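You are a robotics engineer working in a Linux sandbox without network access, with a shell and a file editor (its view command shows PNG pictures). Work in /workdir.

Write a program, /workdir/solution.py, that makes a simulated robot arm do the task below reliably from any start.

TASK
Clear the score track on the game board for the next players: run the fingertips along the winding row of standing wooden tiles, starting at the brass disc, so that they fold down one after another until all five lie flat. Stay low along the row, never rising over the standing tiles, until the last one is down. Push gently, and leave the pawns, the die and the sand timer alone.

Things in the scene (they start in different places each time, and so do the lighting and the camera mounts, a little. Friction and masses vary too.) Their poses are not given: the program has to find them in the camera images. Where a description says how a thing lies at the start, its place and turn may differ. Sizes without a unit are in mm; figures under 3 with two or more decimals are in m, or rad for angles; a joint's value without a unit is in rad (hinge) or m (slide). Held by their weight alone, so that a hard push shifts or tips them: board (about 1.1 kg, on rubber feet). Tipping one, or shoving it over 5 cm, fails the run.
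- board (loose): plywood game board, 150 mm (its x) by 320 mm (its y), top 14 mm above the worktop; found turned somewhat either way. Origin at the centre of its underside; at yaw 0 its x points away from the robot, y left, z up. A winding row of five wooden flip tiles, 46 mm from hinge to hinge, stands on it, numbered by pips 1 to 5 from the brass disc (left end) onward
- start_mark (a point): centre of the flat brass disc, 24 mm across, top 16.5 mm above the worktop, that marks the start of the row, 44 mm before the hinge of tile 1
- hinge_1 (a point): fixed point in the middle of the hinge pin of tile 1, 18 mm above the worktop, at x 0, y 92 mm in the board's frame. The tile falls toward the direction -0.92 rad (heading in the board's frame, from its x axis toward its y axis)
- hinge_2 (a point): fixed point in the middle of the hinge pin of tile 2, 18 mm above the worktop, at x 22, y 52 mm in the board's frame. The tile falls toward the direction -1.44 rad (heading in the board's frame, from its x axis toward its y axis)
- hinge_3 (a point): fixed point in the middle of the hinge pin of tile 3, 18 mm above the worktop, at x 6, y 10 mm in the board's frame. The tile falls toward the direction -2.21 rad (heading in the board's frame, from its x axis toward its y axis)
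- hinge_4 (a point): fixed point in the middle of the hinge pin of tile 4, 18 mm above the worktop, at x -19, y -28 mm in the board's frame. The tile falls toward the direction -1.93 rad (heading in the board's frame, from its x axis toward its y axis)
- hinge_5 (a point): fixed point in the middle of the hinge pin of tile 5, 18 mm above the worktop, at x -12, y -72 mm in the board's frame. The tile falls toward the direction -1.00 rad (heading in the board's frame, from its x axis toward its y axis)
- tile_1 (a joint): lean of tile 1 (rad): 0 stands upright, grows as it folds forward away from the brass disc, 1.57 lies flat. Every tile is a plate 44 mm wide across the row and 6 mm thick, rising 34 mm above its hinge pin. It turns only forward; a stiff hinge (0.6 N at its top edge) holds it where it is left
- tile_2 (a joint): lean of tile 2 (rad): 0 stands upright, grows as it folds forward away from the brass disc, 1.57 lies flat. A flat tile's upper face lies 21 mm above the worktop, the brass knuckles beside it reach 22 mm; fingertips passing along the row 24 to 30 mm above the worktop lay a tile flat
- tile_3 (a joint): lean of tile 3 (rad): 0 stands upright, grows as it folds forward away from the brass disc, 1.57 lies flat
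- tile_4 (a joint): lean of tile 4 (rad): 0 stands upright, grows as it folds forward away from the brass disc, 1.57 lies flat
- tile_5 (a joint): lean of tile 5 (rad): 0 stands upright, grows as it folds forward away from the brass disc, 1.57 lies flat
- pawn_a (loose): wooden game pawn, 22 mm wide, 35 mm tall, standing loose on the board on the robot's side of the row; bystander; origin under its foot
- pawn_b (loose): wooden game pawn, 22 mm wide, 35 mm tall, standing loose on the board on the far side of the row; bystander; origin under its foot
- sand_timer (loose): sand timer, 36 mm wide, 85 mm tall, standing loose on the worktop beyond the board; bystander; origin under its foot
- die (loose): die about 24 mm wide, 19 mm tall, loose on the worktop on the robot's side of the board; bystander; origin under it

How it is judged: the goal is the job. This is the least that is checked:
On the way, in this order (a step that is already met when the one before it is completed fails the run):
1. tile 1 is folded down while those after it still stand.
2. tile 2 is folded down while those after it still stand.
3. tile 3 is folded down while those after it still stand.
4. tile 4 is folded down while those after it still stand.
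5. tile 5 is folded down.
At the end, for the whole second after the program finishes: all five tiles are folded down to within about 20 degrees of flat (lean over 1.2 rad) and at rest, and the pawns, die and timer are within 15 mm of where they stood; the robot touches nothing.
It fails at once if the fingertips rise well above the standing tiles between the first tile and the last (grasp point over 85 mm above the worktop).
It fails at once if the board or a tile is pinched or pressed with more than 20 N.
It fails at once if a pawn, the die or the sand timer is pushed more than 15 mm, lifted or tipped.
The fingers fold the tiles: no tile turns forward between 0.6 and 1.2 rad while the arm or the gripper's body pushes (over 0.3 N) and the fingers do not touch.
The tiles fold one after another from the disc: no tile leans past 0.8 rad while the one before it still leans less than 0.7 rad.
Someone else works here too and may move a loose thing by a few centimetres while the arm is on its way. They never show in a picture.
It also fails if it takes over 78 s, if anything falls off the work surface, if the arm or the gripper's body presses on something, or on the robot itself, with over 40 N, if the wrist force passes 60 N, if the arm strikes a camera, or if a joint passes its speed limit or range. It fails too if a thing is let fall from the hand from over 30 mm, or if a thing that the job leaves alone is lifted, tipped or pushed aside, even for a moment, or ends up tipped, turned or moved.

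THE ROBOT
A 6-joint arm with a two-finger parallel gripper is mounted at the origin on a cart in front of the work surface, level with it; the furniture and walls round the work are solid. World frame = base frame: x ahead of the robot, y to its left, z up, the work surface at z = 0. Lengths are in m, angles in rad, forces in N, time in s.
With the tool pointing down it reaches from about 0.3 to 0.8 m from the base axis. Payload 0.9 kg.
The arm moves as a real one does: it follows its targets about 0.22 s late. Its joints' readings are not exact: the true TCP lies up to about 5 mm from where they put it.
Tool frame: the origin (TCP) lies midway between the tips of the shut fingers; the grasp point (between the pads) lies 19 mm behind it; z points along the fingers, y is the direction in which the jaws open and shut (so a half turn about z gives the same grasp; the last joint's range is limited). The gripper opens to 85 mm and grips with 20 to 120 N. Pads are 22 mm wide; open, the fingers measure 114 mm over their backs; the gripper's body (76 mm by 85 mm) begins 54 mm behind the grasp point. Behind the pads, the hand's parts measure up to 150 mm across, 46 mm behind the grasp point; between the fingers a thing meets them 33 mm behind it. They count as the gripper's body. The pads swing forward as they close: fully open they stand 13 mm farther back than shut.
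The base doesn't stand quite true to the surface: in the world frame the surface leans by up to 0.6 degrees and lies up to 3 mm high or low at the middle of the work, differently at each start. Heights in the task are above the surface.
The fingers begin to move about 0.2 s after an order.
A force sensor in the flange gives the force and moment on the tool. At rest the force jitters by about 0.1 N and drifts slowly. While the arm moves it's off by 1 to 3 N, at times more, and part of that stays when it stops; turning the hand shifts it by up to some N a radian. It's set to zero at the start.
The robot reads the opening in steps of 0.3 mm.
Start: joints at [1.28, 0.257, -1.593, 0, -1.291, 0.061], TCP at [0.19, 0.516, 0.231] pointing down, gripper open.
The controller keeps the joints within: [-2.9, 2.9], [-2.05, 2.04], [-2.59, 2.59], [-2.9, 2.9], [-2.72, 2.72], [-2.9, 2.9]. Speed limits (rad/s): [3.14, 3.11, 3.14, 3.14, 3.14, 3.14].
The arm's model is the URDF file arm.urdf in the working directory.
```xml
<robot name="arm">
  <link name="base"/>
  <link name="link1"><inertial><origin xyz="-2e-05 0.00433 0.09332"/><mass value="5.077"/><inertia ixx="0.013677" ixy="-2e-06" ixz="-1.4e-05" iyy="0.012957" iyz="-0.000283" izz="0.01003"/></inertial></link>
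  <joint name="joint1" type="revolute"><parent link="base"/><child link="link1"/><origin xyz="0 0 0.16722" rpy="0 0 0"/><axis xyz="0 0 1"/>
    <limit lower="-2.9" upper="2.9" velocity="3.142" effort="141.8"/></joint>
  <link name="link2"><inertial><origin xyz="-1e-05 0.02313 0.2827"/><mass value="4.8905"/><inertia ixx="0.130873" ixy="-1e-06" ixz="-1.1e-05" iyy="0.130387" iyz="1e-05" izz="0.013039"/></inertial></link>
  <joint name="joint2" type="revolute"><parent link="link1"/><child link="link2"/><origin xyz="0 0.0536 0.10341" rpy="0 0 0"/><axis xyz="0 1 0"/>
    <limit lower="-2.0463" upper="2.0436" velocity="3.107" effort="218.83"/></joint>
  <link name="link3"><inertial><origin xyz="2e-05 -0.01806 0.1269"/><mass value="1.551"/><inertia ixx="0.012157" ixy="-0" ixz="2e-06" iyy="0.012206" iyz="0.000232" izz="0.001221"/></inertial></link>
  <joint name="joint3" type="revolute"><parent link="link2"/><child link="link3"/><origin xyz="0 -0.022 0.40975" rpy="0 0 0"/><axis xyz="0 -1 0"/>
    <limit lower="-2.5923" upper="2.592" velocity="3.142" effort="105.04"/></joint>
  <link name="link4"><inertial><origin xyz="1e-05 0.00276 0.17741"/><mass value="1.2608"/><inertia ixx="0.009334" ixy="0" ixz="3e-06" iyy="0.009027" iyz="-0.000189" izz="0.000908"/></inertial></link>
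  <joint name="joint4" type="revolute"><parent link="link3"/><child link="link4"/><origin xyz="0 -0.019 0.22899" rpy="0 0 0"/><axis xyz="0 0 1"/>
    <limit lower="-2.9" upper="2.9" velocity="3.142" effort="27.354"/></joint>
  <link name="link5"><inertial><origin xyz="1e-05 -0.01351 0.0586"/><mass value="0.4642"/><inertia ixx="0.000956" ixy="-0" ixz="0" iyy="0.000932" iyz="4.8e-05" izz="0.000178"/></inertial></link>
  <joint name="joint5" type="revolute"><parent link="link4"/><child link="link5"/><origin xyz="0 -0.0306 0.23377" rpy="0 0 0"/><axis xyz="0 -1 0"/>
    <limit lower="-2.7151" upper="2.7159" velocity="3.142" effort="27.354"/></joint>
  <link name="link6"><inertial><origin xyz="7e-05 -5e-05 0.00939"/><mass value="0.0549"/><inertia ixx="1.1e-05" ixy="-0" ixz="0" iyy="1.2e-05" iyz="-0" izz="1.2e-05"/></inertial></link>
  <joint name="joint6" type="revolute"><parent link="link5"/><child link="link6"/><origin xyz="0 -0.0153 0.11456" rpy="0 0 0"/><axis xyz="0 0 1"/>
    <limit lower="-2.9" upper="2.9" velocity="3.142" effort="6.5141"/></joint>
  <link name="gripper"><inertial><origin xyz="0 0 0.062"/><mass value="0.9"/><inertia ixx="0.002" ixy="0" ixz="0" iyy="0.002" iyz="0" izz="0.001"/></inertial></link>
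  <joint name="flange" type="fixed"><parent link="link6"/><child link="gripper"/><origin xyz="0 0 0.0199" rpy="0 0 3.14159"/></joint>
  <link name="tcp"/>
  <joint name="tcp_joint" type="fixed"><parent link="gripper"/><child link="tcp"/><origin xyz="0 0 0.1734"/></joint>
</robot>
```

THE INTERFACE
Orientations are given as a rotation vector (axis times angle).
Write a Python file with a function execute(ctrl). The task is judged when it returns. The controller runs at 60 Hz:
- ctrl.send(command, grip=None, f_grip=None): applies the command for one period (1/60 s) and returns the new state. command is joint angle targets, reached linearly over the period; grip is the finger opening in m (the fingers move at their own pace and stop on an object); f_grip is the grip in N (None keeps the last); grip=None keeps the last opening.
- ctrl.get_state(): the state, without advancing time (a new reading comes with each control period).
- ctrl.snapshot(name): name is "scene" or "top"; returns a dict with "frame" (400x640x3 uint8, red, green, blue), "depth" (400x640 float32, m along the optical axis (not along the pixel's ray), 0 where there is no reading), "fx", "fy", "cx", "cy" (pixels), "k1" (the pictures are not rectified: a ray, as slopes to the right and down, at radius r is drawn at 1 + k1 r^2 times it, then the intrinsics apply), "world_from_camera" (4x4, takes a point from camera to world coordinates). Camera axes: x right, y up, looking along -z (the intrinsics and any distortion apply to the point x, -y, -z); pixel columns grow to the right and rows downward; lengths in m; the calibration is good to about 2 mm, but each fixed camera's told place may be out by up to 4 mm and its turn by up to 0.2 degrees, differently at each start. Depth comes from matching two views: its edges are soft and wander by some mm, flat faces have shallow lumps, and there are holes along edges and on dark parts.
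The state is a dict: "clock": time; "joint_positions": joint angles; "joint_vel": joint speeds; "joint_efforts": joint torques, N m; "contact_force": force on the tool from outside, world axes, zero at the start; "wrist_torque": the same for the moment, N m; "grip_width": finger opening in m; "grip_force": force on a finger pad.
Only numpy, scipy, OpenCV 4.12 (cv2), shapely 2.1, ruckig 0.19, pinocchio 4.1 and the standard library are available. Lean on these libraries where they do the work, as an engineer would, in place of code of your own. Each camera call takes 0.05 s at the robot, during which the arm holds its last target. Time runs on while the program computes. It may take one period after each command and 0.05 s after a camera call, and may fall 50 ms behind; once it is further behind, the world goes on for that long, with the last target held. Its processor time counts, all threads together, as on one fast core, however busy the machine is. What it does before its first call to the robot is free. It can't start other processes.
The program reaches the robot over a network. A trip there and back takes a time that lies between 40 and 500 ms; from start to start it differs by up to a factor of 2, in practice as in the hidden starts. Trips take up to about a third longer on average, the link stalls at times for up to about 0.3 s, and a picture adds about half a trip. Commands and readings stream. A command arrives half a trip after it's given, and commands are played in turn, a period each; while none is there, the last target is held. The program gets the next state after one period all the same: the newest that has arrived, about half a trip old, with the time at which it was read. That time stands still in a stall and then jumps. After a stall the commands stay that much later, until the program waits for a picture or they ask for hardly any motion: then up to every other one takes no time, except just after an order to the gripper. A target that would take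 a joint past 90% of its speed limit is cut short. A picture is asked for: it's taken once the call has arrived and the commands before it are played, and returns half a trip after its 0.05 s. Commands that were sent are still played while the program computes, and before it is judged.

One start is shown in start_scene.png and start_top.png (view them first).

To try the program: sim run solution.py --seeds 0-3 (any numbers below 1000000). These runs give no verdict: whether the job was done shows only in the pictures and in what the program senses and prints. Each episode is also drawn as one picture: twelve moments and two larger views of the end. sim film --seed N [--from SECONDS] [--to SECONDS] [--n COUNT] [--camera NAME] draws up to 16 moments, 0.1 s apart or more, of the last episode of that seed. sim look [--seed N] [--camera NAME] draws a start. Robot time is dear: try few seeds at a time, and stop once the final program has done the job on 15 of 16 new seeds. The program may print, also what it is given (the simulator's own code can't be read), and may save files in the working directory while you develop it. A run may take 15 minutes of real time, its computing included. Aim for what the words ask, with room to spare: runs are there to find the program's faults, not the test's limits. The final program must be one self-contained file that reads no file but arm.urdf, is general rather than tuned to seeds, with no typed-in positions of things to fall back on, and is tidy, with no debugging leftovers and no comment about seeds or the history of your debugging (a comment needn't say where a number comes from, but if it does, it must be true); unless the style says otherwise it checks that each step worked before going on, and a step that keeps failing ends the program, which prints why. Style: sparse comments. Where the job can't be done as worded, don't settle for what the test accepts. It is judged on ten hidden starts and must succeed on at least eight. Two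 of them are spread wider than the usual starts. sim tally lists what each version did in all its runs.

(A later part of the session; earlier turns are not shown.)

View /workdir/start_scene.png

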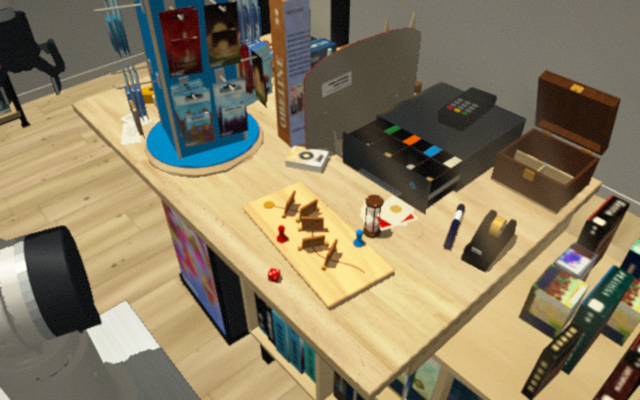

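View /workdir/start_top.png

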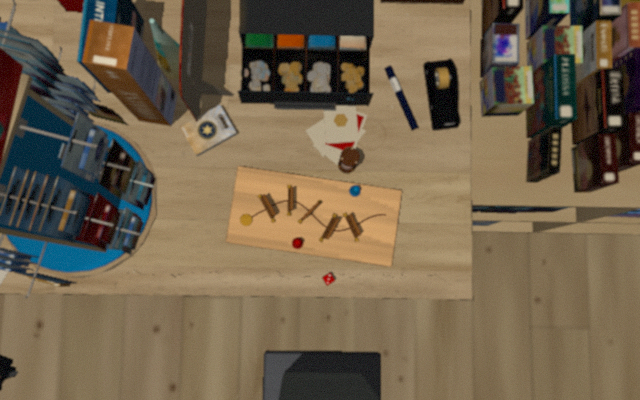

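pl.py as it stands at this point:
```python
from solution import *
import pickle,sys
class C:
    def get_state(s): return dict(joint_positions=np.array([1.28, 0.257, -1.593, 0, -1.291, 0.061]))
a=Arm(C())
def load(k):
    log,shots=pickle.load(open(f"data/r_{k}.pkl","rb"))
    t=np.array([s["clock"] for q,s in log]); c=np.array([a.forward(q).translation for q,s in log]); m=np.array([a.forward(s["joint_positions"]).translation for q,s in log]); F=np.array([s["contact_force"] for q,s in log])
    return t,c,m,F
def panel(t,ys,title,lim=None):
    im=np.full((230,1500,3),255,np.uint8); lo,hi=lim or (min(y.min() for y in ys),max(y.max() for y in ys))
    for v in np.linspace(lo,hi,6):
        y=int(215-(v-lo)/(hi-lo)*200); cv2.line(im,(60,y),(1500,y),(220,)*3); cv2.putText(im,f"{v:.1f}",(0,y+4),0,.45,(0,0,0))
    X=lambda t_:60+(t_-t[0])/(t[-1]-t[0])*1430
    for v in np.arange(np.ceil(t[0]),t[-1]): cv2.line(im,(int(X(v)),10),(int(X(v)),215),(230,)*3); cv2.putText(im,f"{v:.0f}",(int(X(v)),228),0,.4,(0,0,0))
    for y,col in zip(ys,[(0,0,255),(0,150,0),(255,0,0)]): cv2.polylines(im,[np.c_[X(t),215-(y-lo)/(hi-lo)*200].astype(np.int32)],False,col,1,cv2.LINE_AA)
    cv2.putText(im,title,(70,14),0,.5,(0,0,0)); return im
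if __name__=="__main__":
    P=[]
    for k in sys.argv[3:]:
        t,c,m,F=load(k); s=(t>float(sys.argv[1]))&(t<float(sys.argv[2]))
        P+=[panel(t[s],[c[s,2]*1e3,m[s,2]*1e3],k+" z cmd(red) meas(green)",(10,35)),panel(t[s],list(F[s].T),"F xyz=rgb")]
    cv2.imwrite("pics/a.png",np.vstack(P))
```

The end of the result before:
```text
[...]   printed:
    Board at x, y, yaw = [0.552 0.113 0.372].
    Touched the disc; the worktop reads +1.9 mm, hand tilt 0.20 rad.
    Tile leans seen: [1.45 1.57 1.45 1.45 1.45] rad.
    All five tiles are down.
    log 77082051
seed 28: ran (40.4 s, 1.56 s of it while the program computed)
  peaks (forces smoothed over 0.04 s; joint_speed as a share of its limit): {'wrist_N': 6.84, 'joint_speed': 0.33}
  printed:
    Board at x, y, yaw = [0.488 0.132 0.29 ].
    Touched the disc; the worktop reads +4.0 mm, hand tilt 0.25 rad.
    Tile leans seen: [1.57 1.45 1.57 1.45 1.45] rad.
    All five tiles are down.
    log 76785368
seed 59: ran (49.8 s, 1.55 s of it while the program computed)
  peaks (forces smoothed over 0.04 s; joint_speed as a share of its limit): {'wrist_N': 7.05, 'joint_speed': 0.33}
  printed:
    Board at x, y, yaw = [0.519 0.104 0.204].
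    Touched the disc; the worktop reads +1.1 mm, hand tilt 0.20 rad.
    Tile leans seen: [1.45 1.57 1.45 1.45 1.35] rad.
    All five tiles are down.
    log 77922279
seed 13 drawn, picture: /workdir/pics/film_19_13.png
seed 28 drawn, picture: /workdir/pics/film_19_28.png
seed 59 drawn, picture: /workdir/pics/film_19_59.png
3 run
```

```bash
cd /workdir; python3 pl.py 12 42 76785368 77922279; sim film --seed 28 --from 20.5 --to 28 --n 16 --camera scene
cat solution.py > dev2.py; cat >> dev2.py <<'E'

_execute=execute
class _Fake:
    def __init__(s,c): s.c=c; s.n=0
    def get_state(s): return s.c.get_state()
    def send(s,q,**k): return s.c.send(q,**k)
    def snapshot(s,n):
        d=dict(s.c.snapshot(n)); s.n+=1
        if s.n<=2:
            T=d["world_from_camera"].copy(); T[:2,3]+=[0.025,-0.03]; d["world_from_camera"]=T
        return d
def execute(ctrl): _execute(_Fake(ctrl))
E
sim run dev2.py --seeds 45
```

View /workdir/pics/a.png

```text
picture: /workdir/pics/part_1_28.png
seed 45: ran (46.42 s, 1.72 s of it while the program computed)
  peaks (forces smoothed over 0.04 s; joint_speed as a share of its limit): {'wrist_N': 8.45, 'joint_speed': 0.28}
  printed:
    Board at x, y, yaw = [ 0.508 -0.009  0.088].
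    The board has been moved to [0.482 0.021 0.089].
    Touched the disc; the worktop reads +2.1 mm, hand tilt 0.00 rad.
    Tile leans seen: [1.35 1.45 1.45 1.45 1.45] rad.
    All five tiles are down.
seed 45 drawn, picture: /workdir/pics/film_20_45.png
1 run
```

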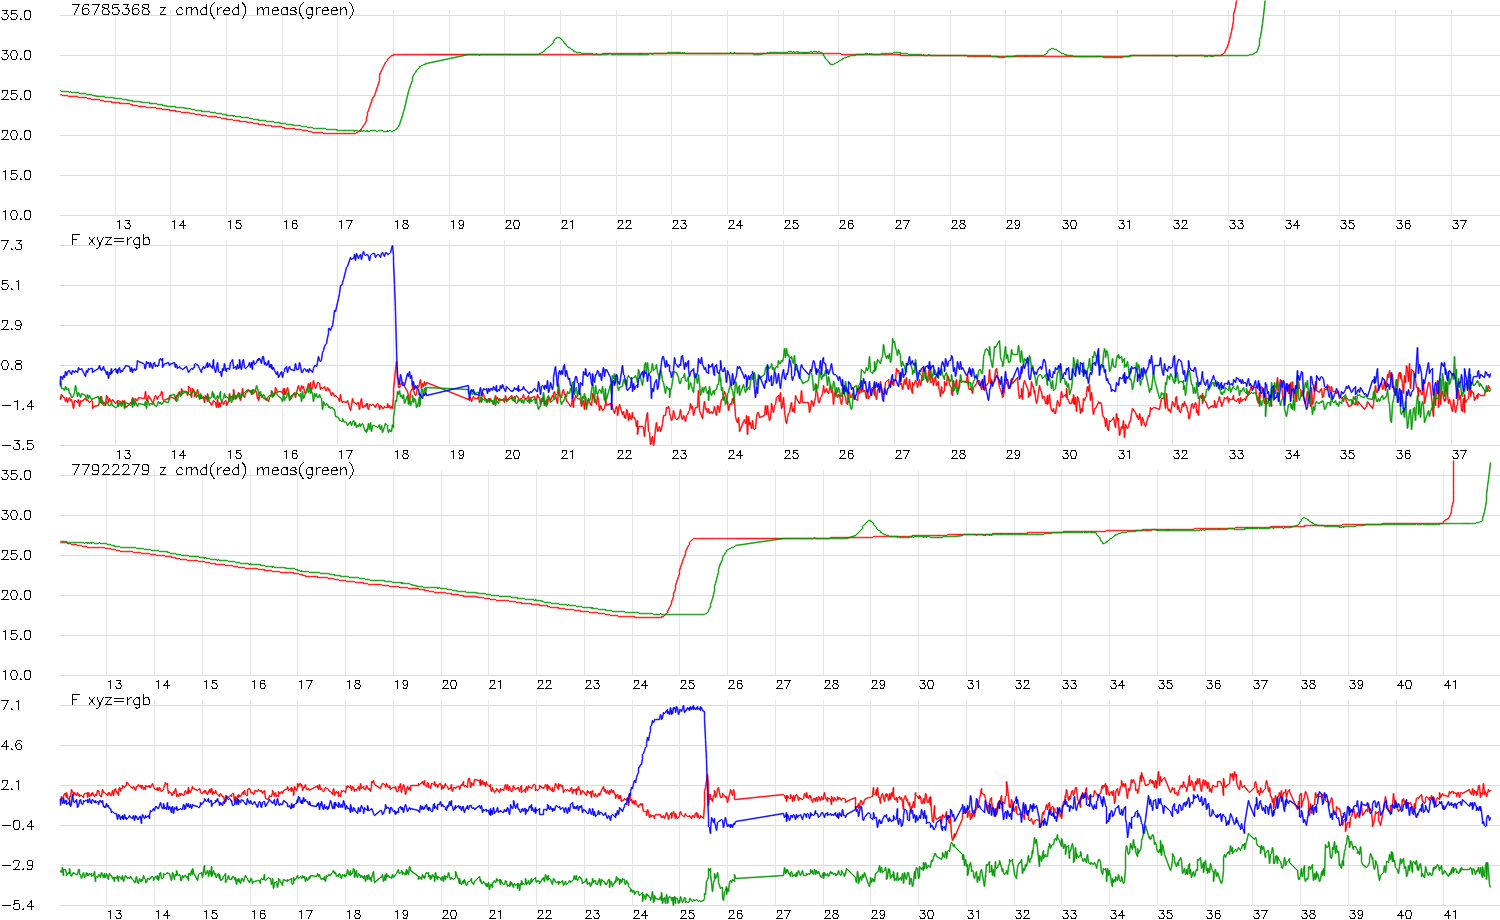

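```bash
cd /workdir; python3 - <<'E'
import cv2,numpy as np
im=cv2.imread("pics/part_1_28.png"); print(im.shape); H,W=im.shape[:2]; h,w=H//4,W//4
t=[cv2.resize(im[r*h:(r+1)*h,c*w:(c+1)*w][int(.28*h):int(.66*h),int(.3*w):int(.66*w)],(450,356),interpolation=cv2.INTER_CUBIC) for r in range(4) for c in range(4)]
cv2.imwrite("pics/b.png",np.vstack([np.hstack(t[i:i+4]) for i in range(0,16,4)]))
E
cat solution.py
```

View /workdir/pics/b.png

```text
(900, 1200, 3)
"""Fold the five flip tiles of the score track with the shut fingertips.

The board is found by fitting its model to the depth pictures, the fingertip
height is set by a light touch on the brass disc, and the row is swept in one
low pass and then checked with the cameras.
"""
from collections import deque

import cv2
import numpy as np
import pinocchio as pin
import shapely
from scipy.interpolate import CubicHermiteSpline, PchipInterpolator
from scipy.ndimage import gaussian_filter1d, maximum_filter1d
from scipy.spatial import KDTree
from scipy.spatial.transform import Rotation

cv2.setNumThreads(1)

DT = 1 / 60

# Board frame; heights are above the worktop.
BOARD_HALF = np.array([0.075, 0.160])
BOARD_TOP = 0.014
HINGES = np.array([[0, 92], [22, 52], [6, 10], [-19, -28], [-12, -72]]) / 1000
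HEADINGS = np.array([-0.92, -1.44, -2.21, -1.93, -1.00])
FORWARD = np.c_[np.cos(HEADINGS), np.sin(HEADINGS)]
HINGE_HEIGHT = 0.018
TILE_HALF = np.array([0.003, 0.022, 0.017])
DISC = HINGES[0] - 0.044 * FORWARD[0]
DISC_TOP = 0.0165
PAWN_RADIUS = 0.011
FLAT_LEAN = 1.2
STANDING = np.zeros(5)
FOLDED = np.full(5, 1.45)
TRIAL_LEANS = np.array([0, 0.4, 0.8, 1.0, 1.15, 1.25, 1.35, 1.45, 1.57])

CAMERAS = ("top", "scene")
SEARCH_LOW = np.array([0.28, -0.38])
SEARCH_HIGH = np.array([0.80, 0.38])
CELL = 0.004

INNER_RADIUS = 0.37
TRAVEL_HEIGHT = 0.16
HOVER_HEIGHT = 0.07
SWEEP_HEIGHT = 0.026
HEIGHT_DOUBT = 0.010
SWEEP_SPEED = 0.022
TOUCH_SPEED = 0.0013
TOUCH_LEAD = 0.00055
TOUCH_FORCE = 2.0
FORCE_LIMIT = 10.0
TRAVEL_FORCE_LIMIT = 20.0
FINGER_RADIUS = 0.018
WRIST_RADIUS = 0.032
LAST_TOUCH_TIME = 60.0
LAST_RETRY_TIME = 48.0


class Failure(Exception):
    pass


def turn(yaw):
    return np.array([[np.cos(yaw), -np.sin(yaw)], [np.sin(yaw), np.cos(yaw)]])


def polar(radius, bearing):
    return radius * np.cos(bearing), radius * np.sin(bearing)


def to_world(pose, xy):
    return xy @ turn(pose[2]).T + pose[:2]


def to_board(pose, xy):
    return (xy - pose[:2]) @ turn(pose[2])


def pose_gap(a, b):
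    ends = np.array([DISC, HINGES[-1]])
    return np.linalg.norm(to_world(a, ends) - to_world(b, ends), axis=1).max()


def fit_worktop(points):
    """Plane z = a x + b y + c through the bare worktop."""
    inside = np.all((points[:, :2] > SEARCH_LOW) & (points[:, :2] < SEARCH_HIGH), axis=1)
    points = points[inside & (np.abs(points[:, 2]) < 0.025)][::3]
    if len(points) < 1000:
        raise Failure("the worktop is not visible")
    design = np.c_[points[:, :2], np.ones(len(points))]
    plane = np.array([0, 0, np.percentile(points[:, 2], 35)])
    for band in (0.007, 0.006, 0.005, 0.004, 0.004, 0.004):
        near = np.abs(design @ plane - points[:, 2]) < band
        plane = np.linalg.lstsq(design[near], points[near, 2], rcond=None)[0]
    return plane


def tile_box(index, lean):
    rotation = Rotation.from_euler("ZY", [HEADINGS[index], lean]).as_matrix()
    return np.r_[HINGES[index], HINGE_HEIGHT] + TILE_HALF[2] * rotation[:, 2], rotation, TILE_HALF


class View:
    """One picture, in coordinates whose z is the height above the worktop."""

    def __init__(self, shot):
        rows, cols = np.indices(shot["depth"].shape, dtype=np.float32)
        drawn = np.dstack([(cols - shot["cx"]) / shot["fx"], (rows - shot["cy"]) / shot["fy"]])
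        slopes = drawn
        for _ in range(3):
            slopes = drawn / (1 + shot["k1"] * (slopes[..., :1] ** 2 + slopes[..., 1:] ** 2))
        camera = shot["world_from_camera"]
        rays = np.dstack([slopes[..., 0], -slopes[..., 1], -np.ones_like(rows)]) @ camera[:3, :3].T
        origin = camera[:3, 3].copy()
        self.frame = shot["frame"]
        self.valid = shot["depth"] > 0
        plane = fit_worktop((origin + rays * shot["depth"][..., None])[self.valid])

        # The worktop is known to lie near z = 0, which fixes the scale of the depth.
        middle = (SEARCH_LOW + SEARCH_HIGH) / 2
        self.slope = plane[:2]
        self.depth = shot["depth"] * origin[2] / (origin[2] - plane[:2] @ middle - plane[2])
        origin[2] -= self.slope @ (origin[:2] - middle)
        rays[..., 2] -= rays[..., :2] @ self.slope
        self.origin, self.rays = origin, rays
        self.points = origin + rays * self.depth[..., None]
        self.height = self.points[..., 2]

    def search_board(self):
        """Best match of the board's relief over all places and turns."""
        points = self.points[self.valid & (self.height > -0.015) & (self.height < 0.06)]
        edges = [np.arange(low, high + CELL / 2, CELL) for low, high in zip(SEARCH_LOW, SEARCH_HIGH)]
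        count = np.histogram2d(points[:, 0], points[:, 1], edges)[0]
        total = np.histogram2d(points[:, 0], points[:, 1], edges, weights=points[:, 2])[0]
        half = 46
        seen = np.pad(count > 0, half).astype(np.float32)
        relief = np.pad(np.clip(total / np.maximum(count, 1), 0, 0.035), half).astype(np.float32)
        grid = (np.indices((2 * half + 1,) * 2).transpose(1, 2, 0) - half) * CELL
        best_score, best_pose = -np.inf, None
        for yaw in np.radians(np.arange(-60, 61, 4)):
            local = grid @ turn(yaw)
            model = np.all(np.abs(local) < BOARD_HALF, axis=2) * np.float32(BOARD_TOP)
            rim = np.all(np.abs(local) < BOARD_HALF + 0.02, axis=2).astype(np.float32)
            for hinge, heading in zip(HINGES, HEADINGS):
                model[np.all(np.abs((local - hinge) @ turn(heading)) < [0.006, TILE_HALF[1]], axis=2)] = 0.03
            model = model.astype(np.float32)
            # Squared error, less a fixed allowance for every cell that was seen.
            score = -(cv2.matchTemplate(relief ** 2 - seen * 0.008 ** 2, rim, cv2.TM_CCORR)
                      - 2 * cv2.matchTemplate(relief, model, cv2.TM_CCORR)
                      + cv2.matchTemplate(seen, model ** 2, cv2.TM_CCORR))
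            cell = np.unravel_index(score.argmax(), score.shape)
            if score[cell] > best_score:
                best_score, best_pose = score[cell], np.r_[SEARCH_LOW + (np.array(cell) + 0.5) * CELL, yaw]
        return best_pose

    def window(self, pose):
        ground = self.origin[:2] - self.rays[..., :2] * (self.origin[2] / self.rays[..., 2:])
        near = np.all(np.abs(to_board(pose, ground)) < BOARD_HALF + 0.03, axis=2)
        left, top, width, height = cv2.boundingRect(near.astype(np.uint8))
        return np.s_[top:top + height, left:left + width]

    def render(self, pose, leans, window):
        """Heights that the pixels of the window would show."""
        rotation = Rotation.from_euler("z", pose[2]).as_matrix()
        origin = (self.origin - np.r_[pose[:2], 0]) @ rotation
        shape = self.depth[window].shape
        rays = (self.rays[window].reshape(-1, 3) @ rotation).T.astype(np.float32)
        depth = -origin[2] / rays[2]
        board = np.zeros(3), np.eye(3), np.r_[BOARD_HALF, BOARD_TOP]
        for centre, axes, half in [board] + [tile_box(i, lean) for i, lean in enumerate(leans)]:
            start, local = (origin - centre) @ axes, axes.T.astype(np.float32) @ rays
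            with np.errstate(divide="ignore"):
                a, b = ((sign * half - start).astype(np.float32)[:, None] / local for sign in (-1, 1))
            enter, leave = np.minimum(a, b).max(axis=0), np.maximum(a, b).min(axis=0)
            depth = np.where(enter < leave, np.minimum(depth, enter), depth)
        return cv2.GaussianBlur((origin[2] + depth * rays[2]).reshape(shape), (0, 0), 1.8)

    def usable(self, window):
        tall = (self.valid[window] & (self.height[window] > 0.065)).astype(np.uint8)
        return self.valid[window] & (cv2.dilate(tall, np.ones((7, 7))) == 0) & (self.height[window] > -0.02)

    def fit_board(self, pose, leans):
        """Refine the pose by reweighted Gauss-Newton steps on the rendered heights."""
        window = self.window(pose)
        use = self.usable(window)
        measured = self.height[window][use]
        steps = np.array([0.002, 0.002, 0.02])
        for iteration in range(8):
            if iteration % 3 == 0:
                jacobian = np.column_stack([
                    (self.render(pose + step, leans, window) - self.render(pose - step, leans, window))[use] / 2
                    for step in np.diag(steps)])
            error = measured - self.render(pose, leans, window)[use]
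            weight = 1 / np.sqrt(1 + (error / 0.008) ** 2)
            change = np.linalg.lstsq(jacobian * weight[:, None], error * weight, rcond=None)[0]
            pose = pose + np.clip(change, -2, 2) * steps
        return pose

    def lean_misfit(self, pose, leans):
        """Misfit per tile and trial lean, with the other tiles at the given leans; zeros for a hidden tile."""
        window = self.window(pose)
        use = self.usable(window)
        expected = self.render(pose, leans, window)
        on_board = use & (np.abs(expected - BOARD_TOP) < 0.0005)
        misfit = np.zeros((5, len(TRIAL_LEANS)))
        if not on_board.any():
            return misfit
        measured = self.height[window] - np.median((self.height[window] - expected)[on_board])
        for i in range(5):
            trials = np.array([self.render(pose, np.where(np.arange(5) == i, lean, leans), window)
                               for lean in TRIAL_LEANS])
            telling = np.ptp(trials, axis=0) > 0.002
            if use[telling].sum() > 0.5 * telling.sum():
                misfit[i] = np.log1p(((trials - measured)[:, use & telling] / 0.008) ** 2).sum(axis=1)
        return misfit

    def find_pawns(self, pose):
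        """Board coordinates of the pawns in sight, by colour."""
        hue, saturation, value = cv2.split(cv2.cvtColor(self.frame, cv2.COLOR_RGB2HSV))
        local = to_board(pose, self.points[..., :2])
        on_board = np.all(np.abs(local) < BOARD_HALF, axis=2) & (self.height > BOARD_TOP) & (self.height < 0.06)
        painted = on_board & self.valid & (saturation > 90) & (value > 40)
        pawns = {}
        for colour, tint in (("red", (hue < 8) | (hue > 165)), ("blue", (hue > 85) & (hue < 130))):
            mask = painted & tint
            labels = cv2.connectedComponents(cv2.dilate(mask.astype(np.uint8), np.ones((3, 3))))[1]
            sizes = np.bincount(labels[mask], minlength=1)
            if sizes.max() >= 25:
                pawns[colour] = np.median(local[mask & (labels == sizes.argmax())], axis=0)
        return pawns


def best_leans(misfit):
    return np.where(misfit.any(axis=1), TRIAL_LEANS[misfit.argmin(axis=1)], np.nan)


class Arm:
    """Cartesian motion with the fingers pointing down; a pose is (x, y, z, yaw, tilt)."""

    def __init__(self, ctrl):
        self.model = pin.buildModelFromUrdf("arm.urdf")
        self.data = self.model.createData()
        self.tcp = self.model.getFrameId("tcp")
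        self.ctrl = ctrl
        self.state = ctrl.get_state()
        self.joints = np.array(self.state["joint_positions"])
        start = self.forward(self.joints)
        self.target = np.r_[start.translation, np.arctan2(start.rotation[1, 0], start.rotation[0, 0]), 0]

    def forward(self, joints):
        pin.framesForwardKinematics(self.model, self.data, np.asarray(joints))
        return self.data.oMf[self.tcp].copy()

    def inverse(self, pose):
        goal = pin.SE3(pin.rpy.rpyToMatrix(np.pi + pose[4], 0, pose[3]), np.array(pose[:3]))
        joints = self.joints
        for _ in range(20):
            error = pin.log6(self.forward(joints).actInv(goal)).vector
            if np.linalg.norm(error) < 1e-6:
                if np.all((joints > self.model.lowerPositionLimit) & (joints < self.model.upperPositionLimit)):
                    return joints
                break
            jacobian = pin.computeFrameJacobian(self.model, self.data, joints, self.tcp)
            joints = joints + np.linalg.solve(jacobian, error)
        raise Failure(f"{np.round(pose[:3], 3)} is out of reach")

    def wrist_axis(self, pose):
        """Points along the housing of joint 5, which juts out to the left of the hand."""
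        self.forward(self.inverse(pose))
        wrist = self.data.oMi[self.model.getJointId("joint5")]
        return [wrist.act(np.array([0, y, 0])) for y in np.linspace(-0.03, 0.09, 5)]

    @property
    def position(self):
        return self.forward(self.state["joint_positions"]).translation

    @property
    def force(self):
        return np.array(self.state["contact_force"])

    def step(self, pose, **grip):
        self.joints, self.target = self.inverse(pose), np.array(pose)
        self.state = self.ctrl.send(self.joints, **grip)

    def hold(self, seconds):
        """Stand still and return the mean force."""
        forces = []
        for _ in range(round(seconds / DT)):
            self.step(self.target)
            forces.append(self.force)
        return np.mean(forces, axis=0)

    def settle(self):
        calm = 0
        for _ in range(round(4 / DT)):
            self.step(self.target)
            arrived = np.linalg.norm(self.position - self.target[:3]) < 0.002
            calm = calm + 1 if arrived and np.abs(self.state["joint_vel"]).max() < 0.01 else 0
            if calm >= 8:
                return
        raise Failure("the arm does not come to rest at its target")

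    def follow(self, poses, force_limit):
        """Play the poses; on too much force, go back to where it began and give up."""
        rest = self.force
        for index, pose in enumerate(poses):
            self.step(pose)
            excess = np.linalg.norm(self.force - rest)
            if excess > force_limit:
                met = np.linalg.norm(poses[:index + 1, :3] - self.position, axis=1).argmin()
                for back in poses[max(met - 20, 0):index][::-1]:
                    self.step(back)
                raise Failure(f"the hand met {excess:.0f} N at {np.round(self.position, 3)}")
        self.settle()

    def move(self, waypoints, speed, force_limit=FORCE_LIMIT):
        """Smooth motion from the present target through the waypoints."""
        knots = np.vstack([self.target, waypoints])
        along = np.r_[0, np.cumsum(np.linalg.norm(np.diff(knots, axis=0) * [1, 1, 1, 0.15, 0.3], axis=1) + 1e-6)]
        time = np.linspace(0, 1, round((0.5 + along[-1] / speed) / DT))
        progress = time ** 3 * (10 - 15 * time + 6 * time ** 2)
        self.follow(PchipInterpolator(along, knots)(progress * along[-1]), force_limit)

    def move_to_height(self, z, speed, force_limit=FORCE_LIMIT):
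        self.move([np.r_[self.target[:2], z, self.target[3:]]], speed, force_limit)


class Board:
    """Where the board and the pawns are, kept up to date with the scene camera."""

    def __init__(self, ctrl):
        self.ctrl = ctrl
        for _ in range(3):
            views = [View(ctrl.snapshot(name)) for name in CAMERAS]
            poses = [view.fit_board(view.search_board(), STANDING) for view in views]
            leans = best_leans(sum(view.lean_misfit(pose, STANDING) for view, pose in zip(views, poses)))
            if pose_gap(*poses) < 0.025 and np.all(leans < 0.9):
                break
        else:
            raise Failure("the cameras do not agree on a board with five standing tiles")
        self.pose = np.mean(poses, axis=0)
        self.bias = {name: pose - self.pose for name, pose in zip(CAMERAS, poses)}
        self.slope = np.mean([view.slope for view in views], axis=0)
        self.pawns = views[0].find_pawns(poses[0]) | views[1].find_pawns(poses[1])
        points = np.vstack([view.points[view.valid] for view in views])
        self.fittings = KDTree(points[(points[:, 0] > 0.33) & (points[:, 2] > 0.2)])
        print(f"Board at x, y, yaw = {self.pose.round(3)}.")

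    def look_again(self):
        """Update the board and the pawns; true if the board has been moved."""
        for _ in range(3):
            view = View(self.ctrl.snapshot("scene"))
            seen = view.fit_board(view.search_board(), STANDING)
            if np.sum(best_leans(view.lean_misfit(seen, STANDING)) < 0.9) >= 3:
                break
        else:
            raise Failure("the row of tiles is no longer to be seen")
        self.pawns |= view.find_pawns(seen)
        pose = seen - self.bias["scene"]
        moved = pose_gap(pose, self.pose) > 0.006
        if moved:
            self.pose = pose
            print(f"The board has been moved to {pose.round(3)}.")
        return moved

    def unfolded_tiles(self):
        """Numbers of the tiles that do not look flat, pooling more pictures while in doubt."""
        misfit = 0
        for _ in range(2):
            for name in CAMERAS:
                view = View(self.ctrl.snapshot(name))
                misfit = misfit + view.lean_misfit(view.fit_board(self.pose + self.bias[name], FOLDED), FOLDED)
            leans = best_leans(misfit)
            if np.all(leans > FLAT_LEAN):
                break
        print(f"Tile leans seen: {leans} rad.")
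        return (np.flatnonzero(~(leans > FLAT_LEAN)) + 1).tolist()


def pose_over_disc(arm, board, z):
    """The jaw axis runs along the board, which keeps the wide side of the hand off the timer.

    The hand tilts toward the row as far as it takes to keep the wrist off tall things beside the disc.
    """
    disc, yaw = to_world(board.pose, DISC), board.pose[2]
    for tilt in np.linspace(0, 0.3, 7):
        wrist = [arm.wrist_axis([*disc, height, yaw, tilt]) for height in np.linspace(DISC_TOP, TRAVEL_HEIGHT, 5)]
        clearance = board.fittings.query(np.vstack(wrist), k=[10])[0].min() - WRIST_RADIUS
        if clearance > 0.045:
            break
    if clearance < 0.005:
        raise Failure("there is no room for the wrist over the disc")
    return np.r_[disc, z, yaw, tilt]


def approach(arm, board):
    """Shut the fingers, draw in toward the base, clear of the shop fittings, and go out to the disc."""
    start, goal = arm.target, pose_over_disc(arm, board, TRAVEL_HEIGHT)
    arm.step(start, grip=0.0, f_grip=20.0)
    bearings = np.arctan2(start[1], start[0]), np.arctan2(goal[1], goal[0])
    waypoints = [np.r_[polar(INNER_RADIUS, np.interp(share, (0, 1), bearings)), start[2],
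                       start[3:] + share * (goal[3:] - start[3:])] for share in (0.3, 0.8)]
    arm.move(waypoints + [goal], 0.2, TRAVEL_FORCE_LIMIT)
    if arm.state["grip_width"] > 0.003:
        raise Failure("the fingers did not shut")


def hover_over_disc(arm, board):
    """Wait just above the tiles' height until a picture confirms that the disc is below."""
    arm.move_to_height(HOVER_HEIGHT, 0.08)
    for _ in range(4):
        board.look_again()
        goal = pose_over_disc(arm, board, HOVER_HEIGHT)
        if np.linalg.norm(goal[:2] - arm.target[:2]) < 0.002:
            return
        arm.move([goal], 0.06)
    raise Failure("the board keeps moving")


def touch_disc(arm, expected, doubt):
    """Feel for the disc and return the height of the worktop under it, as the joints read it."""
    arm.move_to_height(expected + DISC_TOP + doubt, 0.04)
    recent = deque([arm.hold(0.2)[2]] * 120, maxlen=120)
    while arm.position[2] > expected + DISC_TOP - doubt and arm.state["clock"] < LAST_TOUCH_TIME:
        # The target never leads the arm by much, which caps the force however late the readings are.
        lowest = min(arm.position[2] - TOUCH_LEAD, arm.target[2])
        arm.step(np.r_[arm.target[:2], max(arm.target[2] - TOUCH_SPEED * DT, lowest), arm.target[3:]])
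        recent.append(arm.force[2])
        rest = np.median(recent)
        if arm.force[2] - rest > TOUCH_FORCE:
            pressed = arm.hold(0.4)[2] - rest
            if pressed > TOUCH_FORCE and arm.position[2] - arm.target[2] > 0.0001:
                worktop = arm.position[2] - DISC_TOP
                print(f"Touched the disc; the worktop reads {worktop * 1000:+.1f} mm, hand tilt {arm.target[4]:.2f} rad.")
                arm.move_to_height(worktop + SWEEP_HEIGHT, 0.03, force_limit=np.inf)
                return worktop
    arm.move_to_height(HOVER_HEIGHT, 0.04, force_limit=np.inf)
    raise Failure("the fingertips did not find the brass disc")


def plan_row(pawns):
    """Fingertip track in the board frame: through each hinge along its tile, bent away from near pawns."""
    knots = np.vstack([DISC, HINGES, HINGES[-1] + 0.032 * FORWARD[-1]])
    along = np.r_[0, np.cumsum(np.linalg.norm(np.diff(knots, axis=0), axis=1))]
    curve = CubicHermiteSpline(along, knots, np.vstack([FORWARD[0], FORWARD, FORWARD[-1]]))
    track = curve(np.arange(0, along[-1], 0.001))
    shift = np.zeros(len(track))
    for pawn in pawns:
        lack = PAWN_RADIUS + FINGER_RADIUS + 0.015 - np.linalg.norm(track - pawn, axis=1)
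        side = np.sign(track[lack.argmax(), 0] - pawn[0])
        shift += side * gaussian_filter1d(maximum_filter1d(np.clip(lack, 0, 0.014), 25), 8)
    track[:, 0] += shift
    line = shapely.LineString(track)
    if any(line.distance(shapely.Point(pawn)) < PAWN_RADIUS + 0.011 for pawn in pawns):
        raise Failure("a pawn stands in the way of the row")
    return line


def sweep(arm, board, height):
    """One pass along the row, parallel to the worktop, from the given height at the disc."""
    line = plan_row(board.pawns.values())
    speeds = np.convolve(np.ones(round(line.length / SWEEP_SPEED / DT)), np.hanning(30))
    track = shapely.line_interpolate_point(line, np.cumsum(speeds) / speeds.sum(), normalized=True)
    xy = to_world(board.pose, shapely.get_coordinates(track))
    poses = np.c_[xy, height + (xy - xy[0]) @ board.slope, np.tile(arm.target[3:], (len(xy), 1))]
    arm.move(poses[:1], 0.04)
    arm.follow(poses, FORCE_LIMIT)


def withdraw(arm):
    """Rise and draw back to the left, so that both cameras see the row."""
    arm.move_to_height(0.13, 0.1)
    arm.move([[*polar(INNER_RADIUS, 0.6), 0.2, arm.target[3], 0]], 0.2, TRAVEL_FORCE_LIMIT)


def find_start(arm, board):
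    """Bring the fingertips to the disc and return the height at which to sweep."""
    worktop = 0.0
    for doubt in (HEIGHT_DOUBT, 0.005):
        hover_over_disc(arm, board)
        worktop = touch_disc(arm, worktop, doubt)
        if not board.look_again():
            return worktop + SWEEP_HEIGHT
    raise Failure("the board keeps moving")


def clear_track(arm, board):
    approach(arm, board)
    height = find_start(arm, board)
    sweep(arm, board, height)
    withdraw(arm)
    left = board.unfolded_tiles()
    if left and arm.state["clock"] < LAST_RETRY_TIME:
        arm.move([pose_over_disc(arm, board, 0.13)], 0.2, TRAVEL_FORCE_LIMIT)
        sweep(arm, board, height - 0.0015)
        withdraw(arm)
        left = board.unfolded_tiles()
    if left:
        raise Failure(f"tiles {left} are not seen to lie flat")


def execute(ctrl):
    try:
        clear_track(Arm(ctrl), Board(ctrl))
        print("All five tiles are down.")
    except Failure as failure:
        print(f"Stopped: {failure}.")
```

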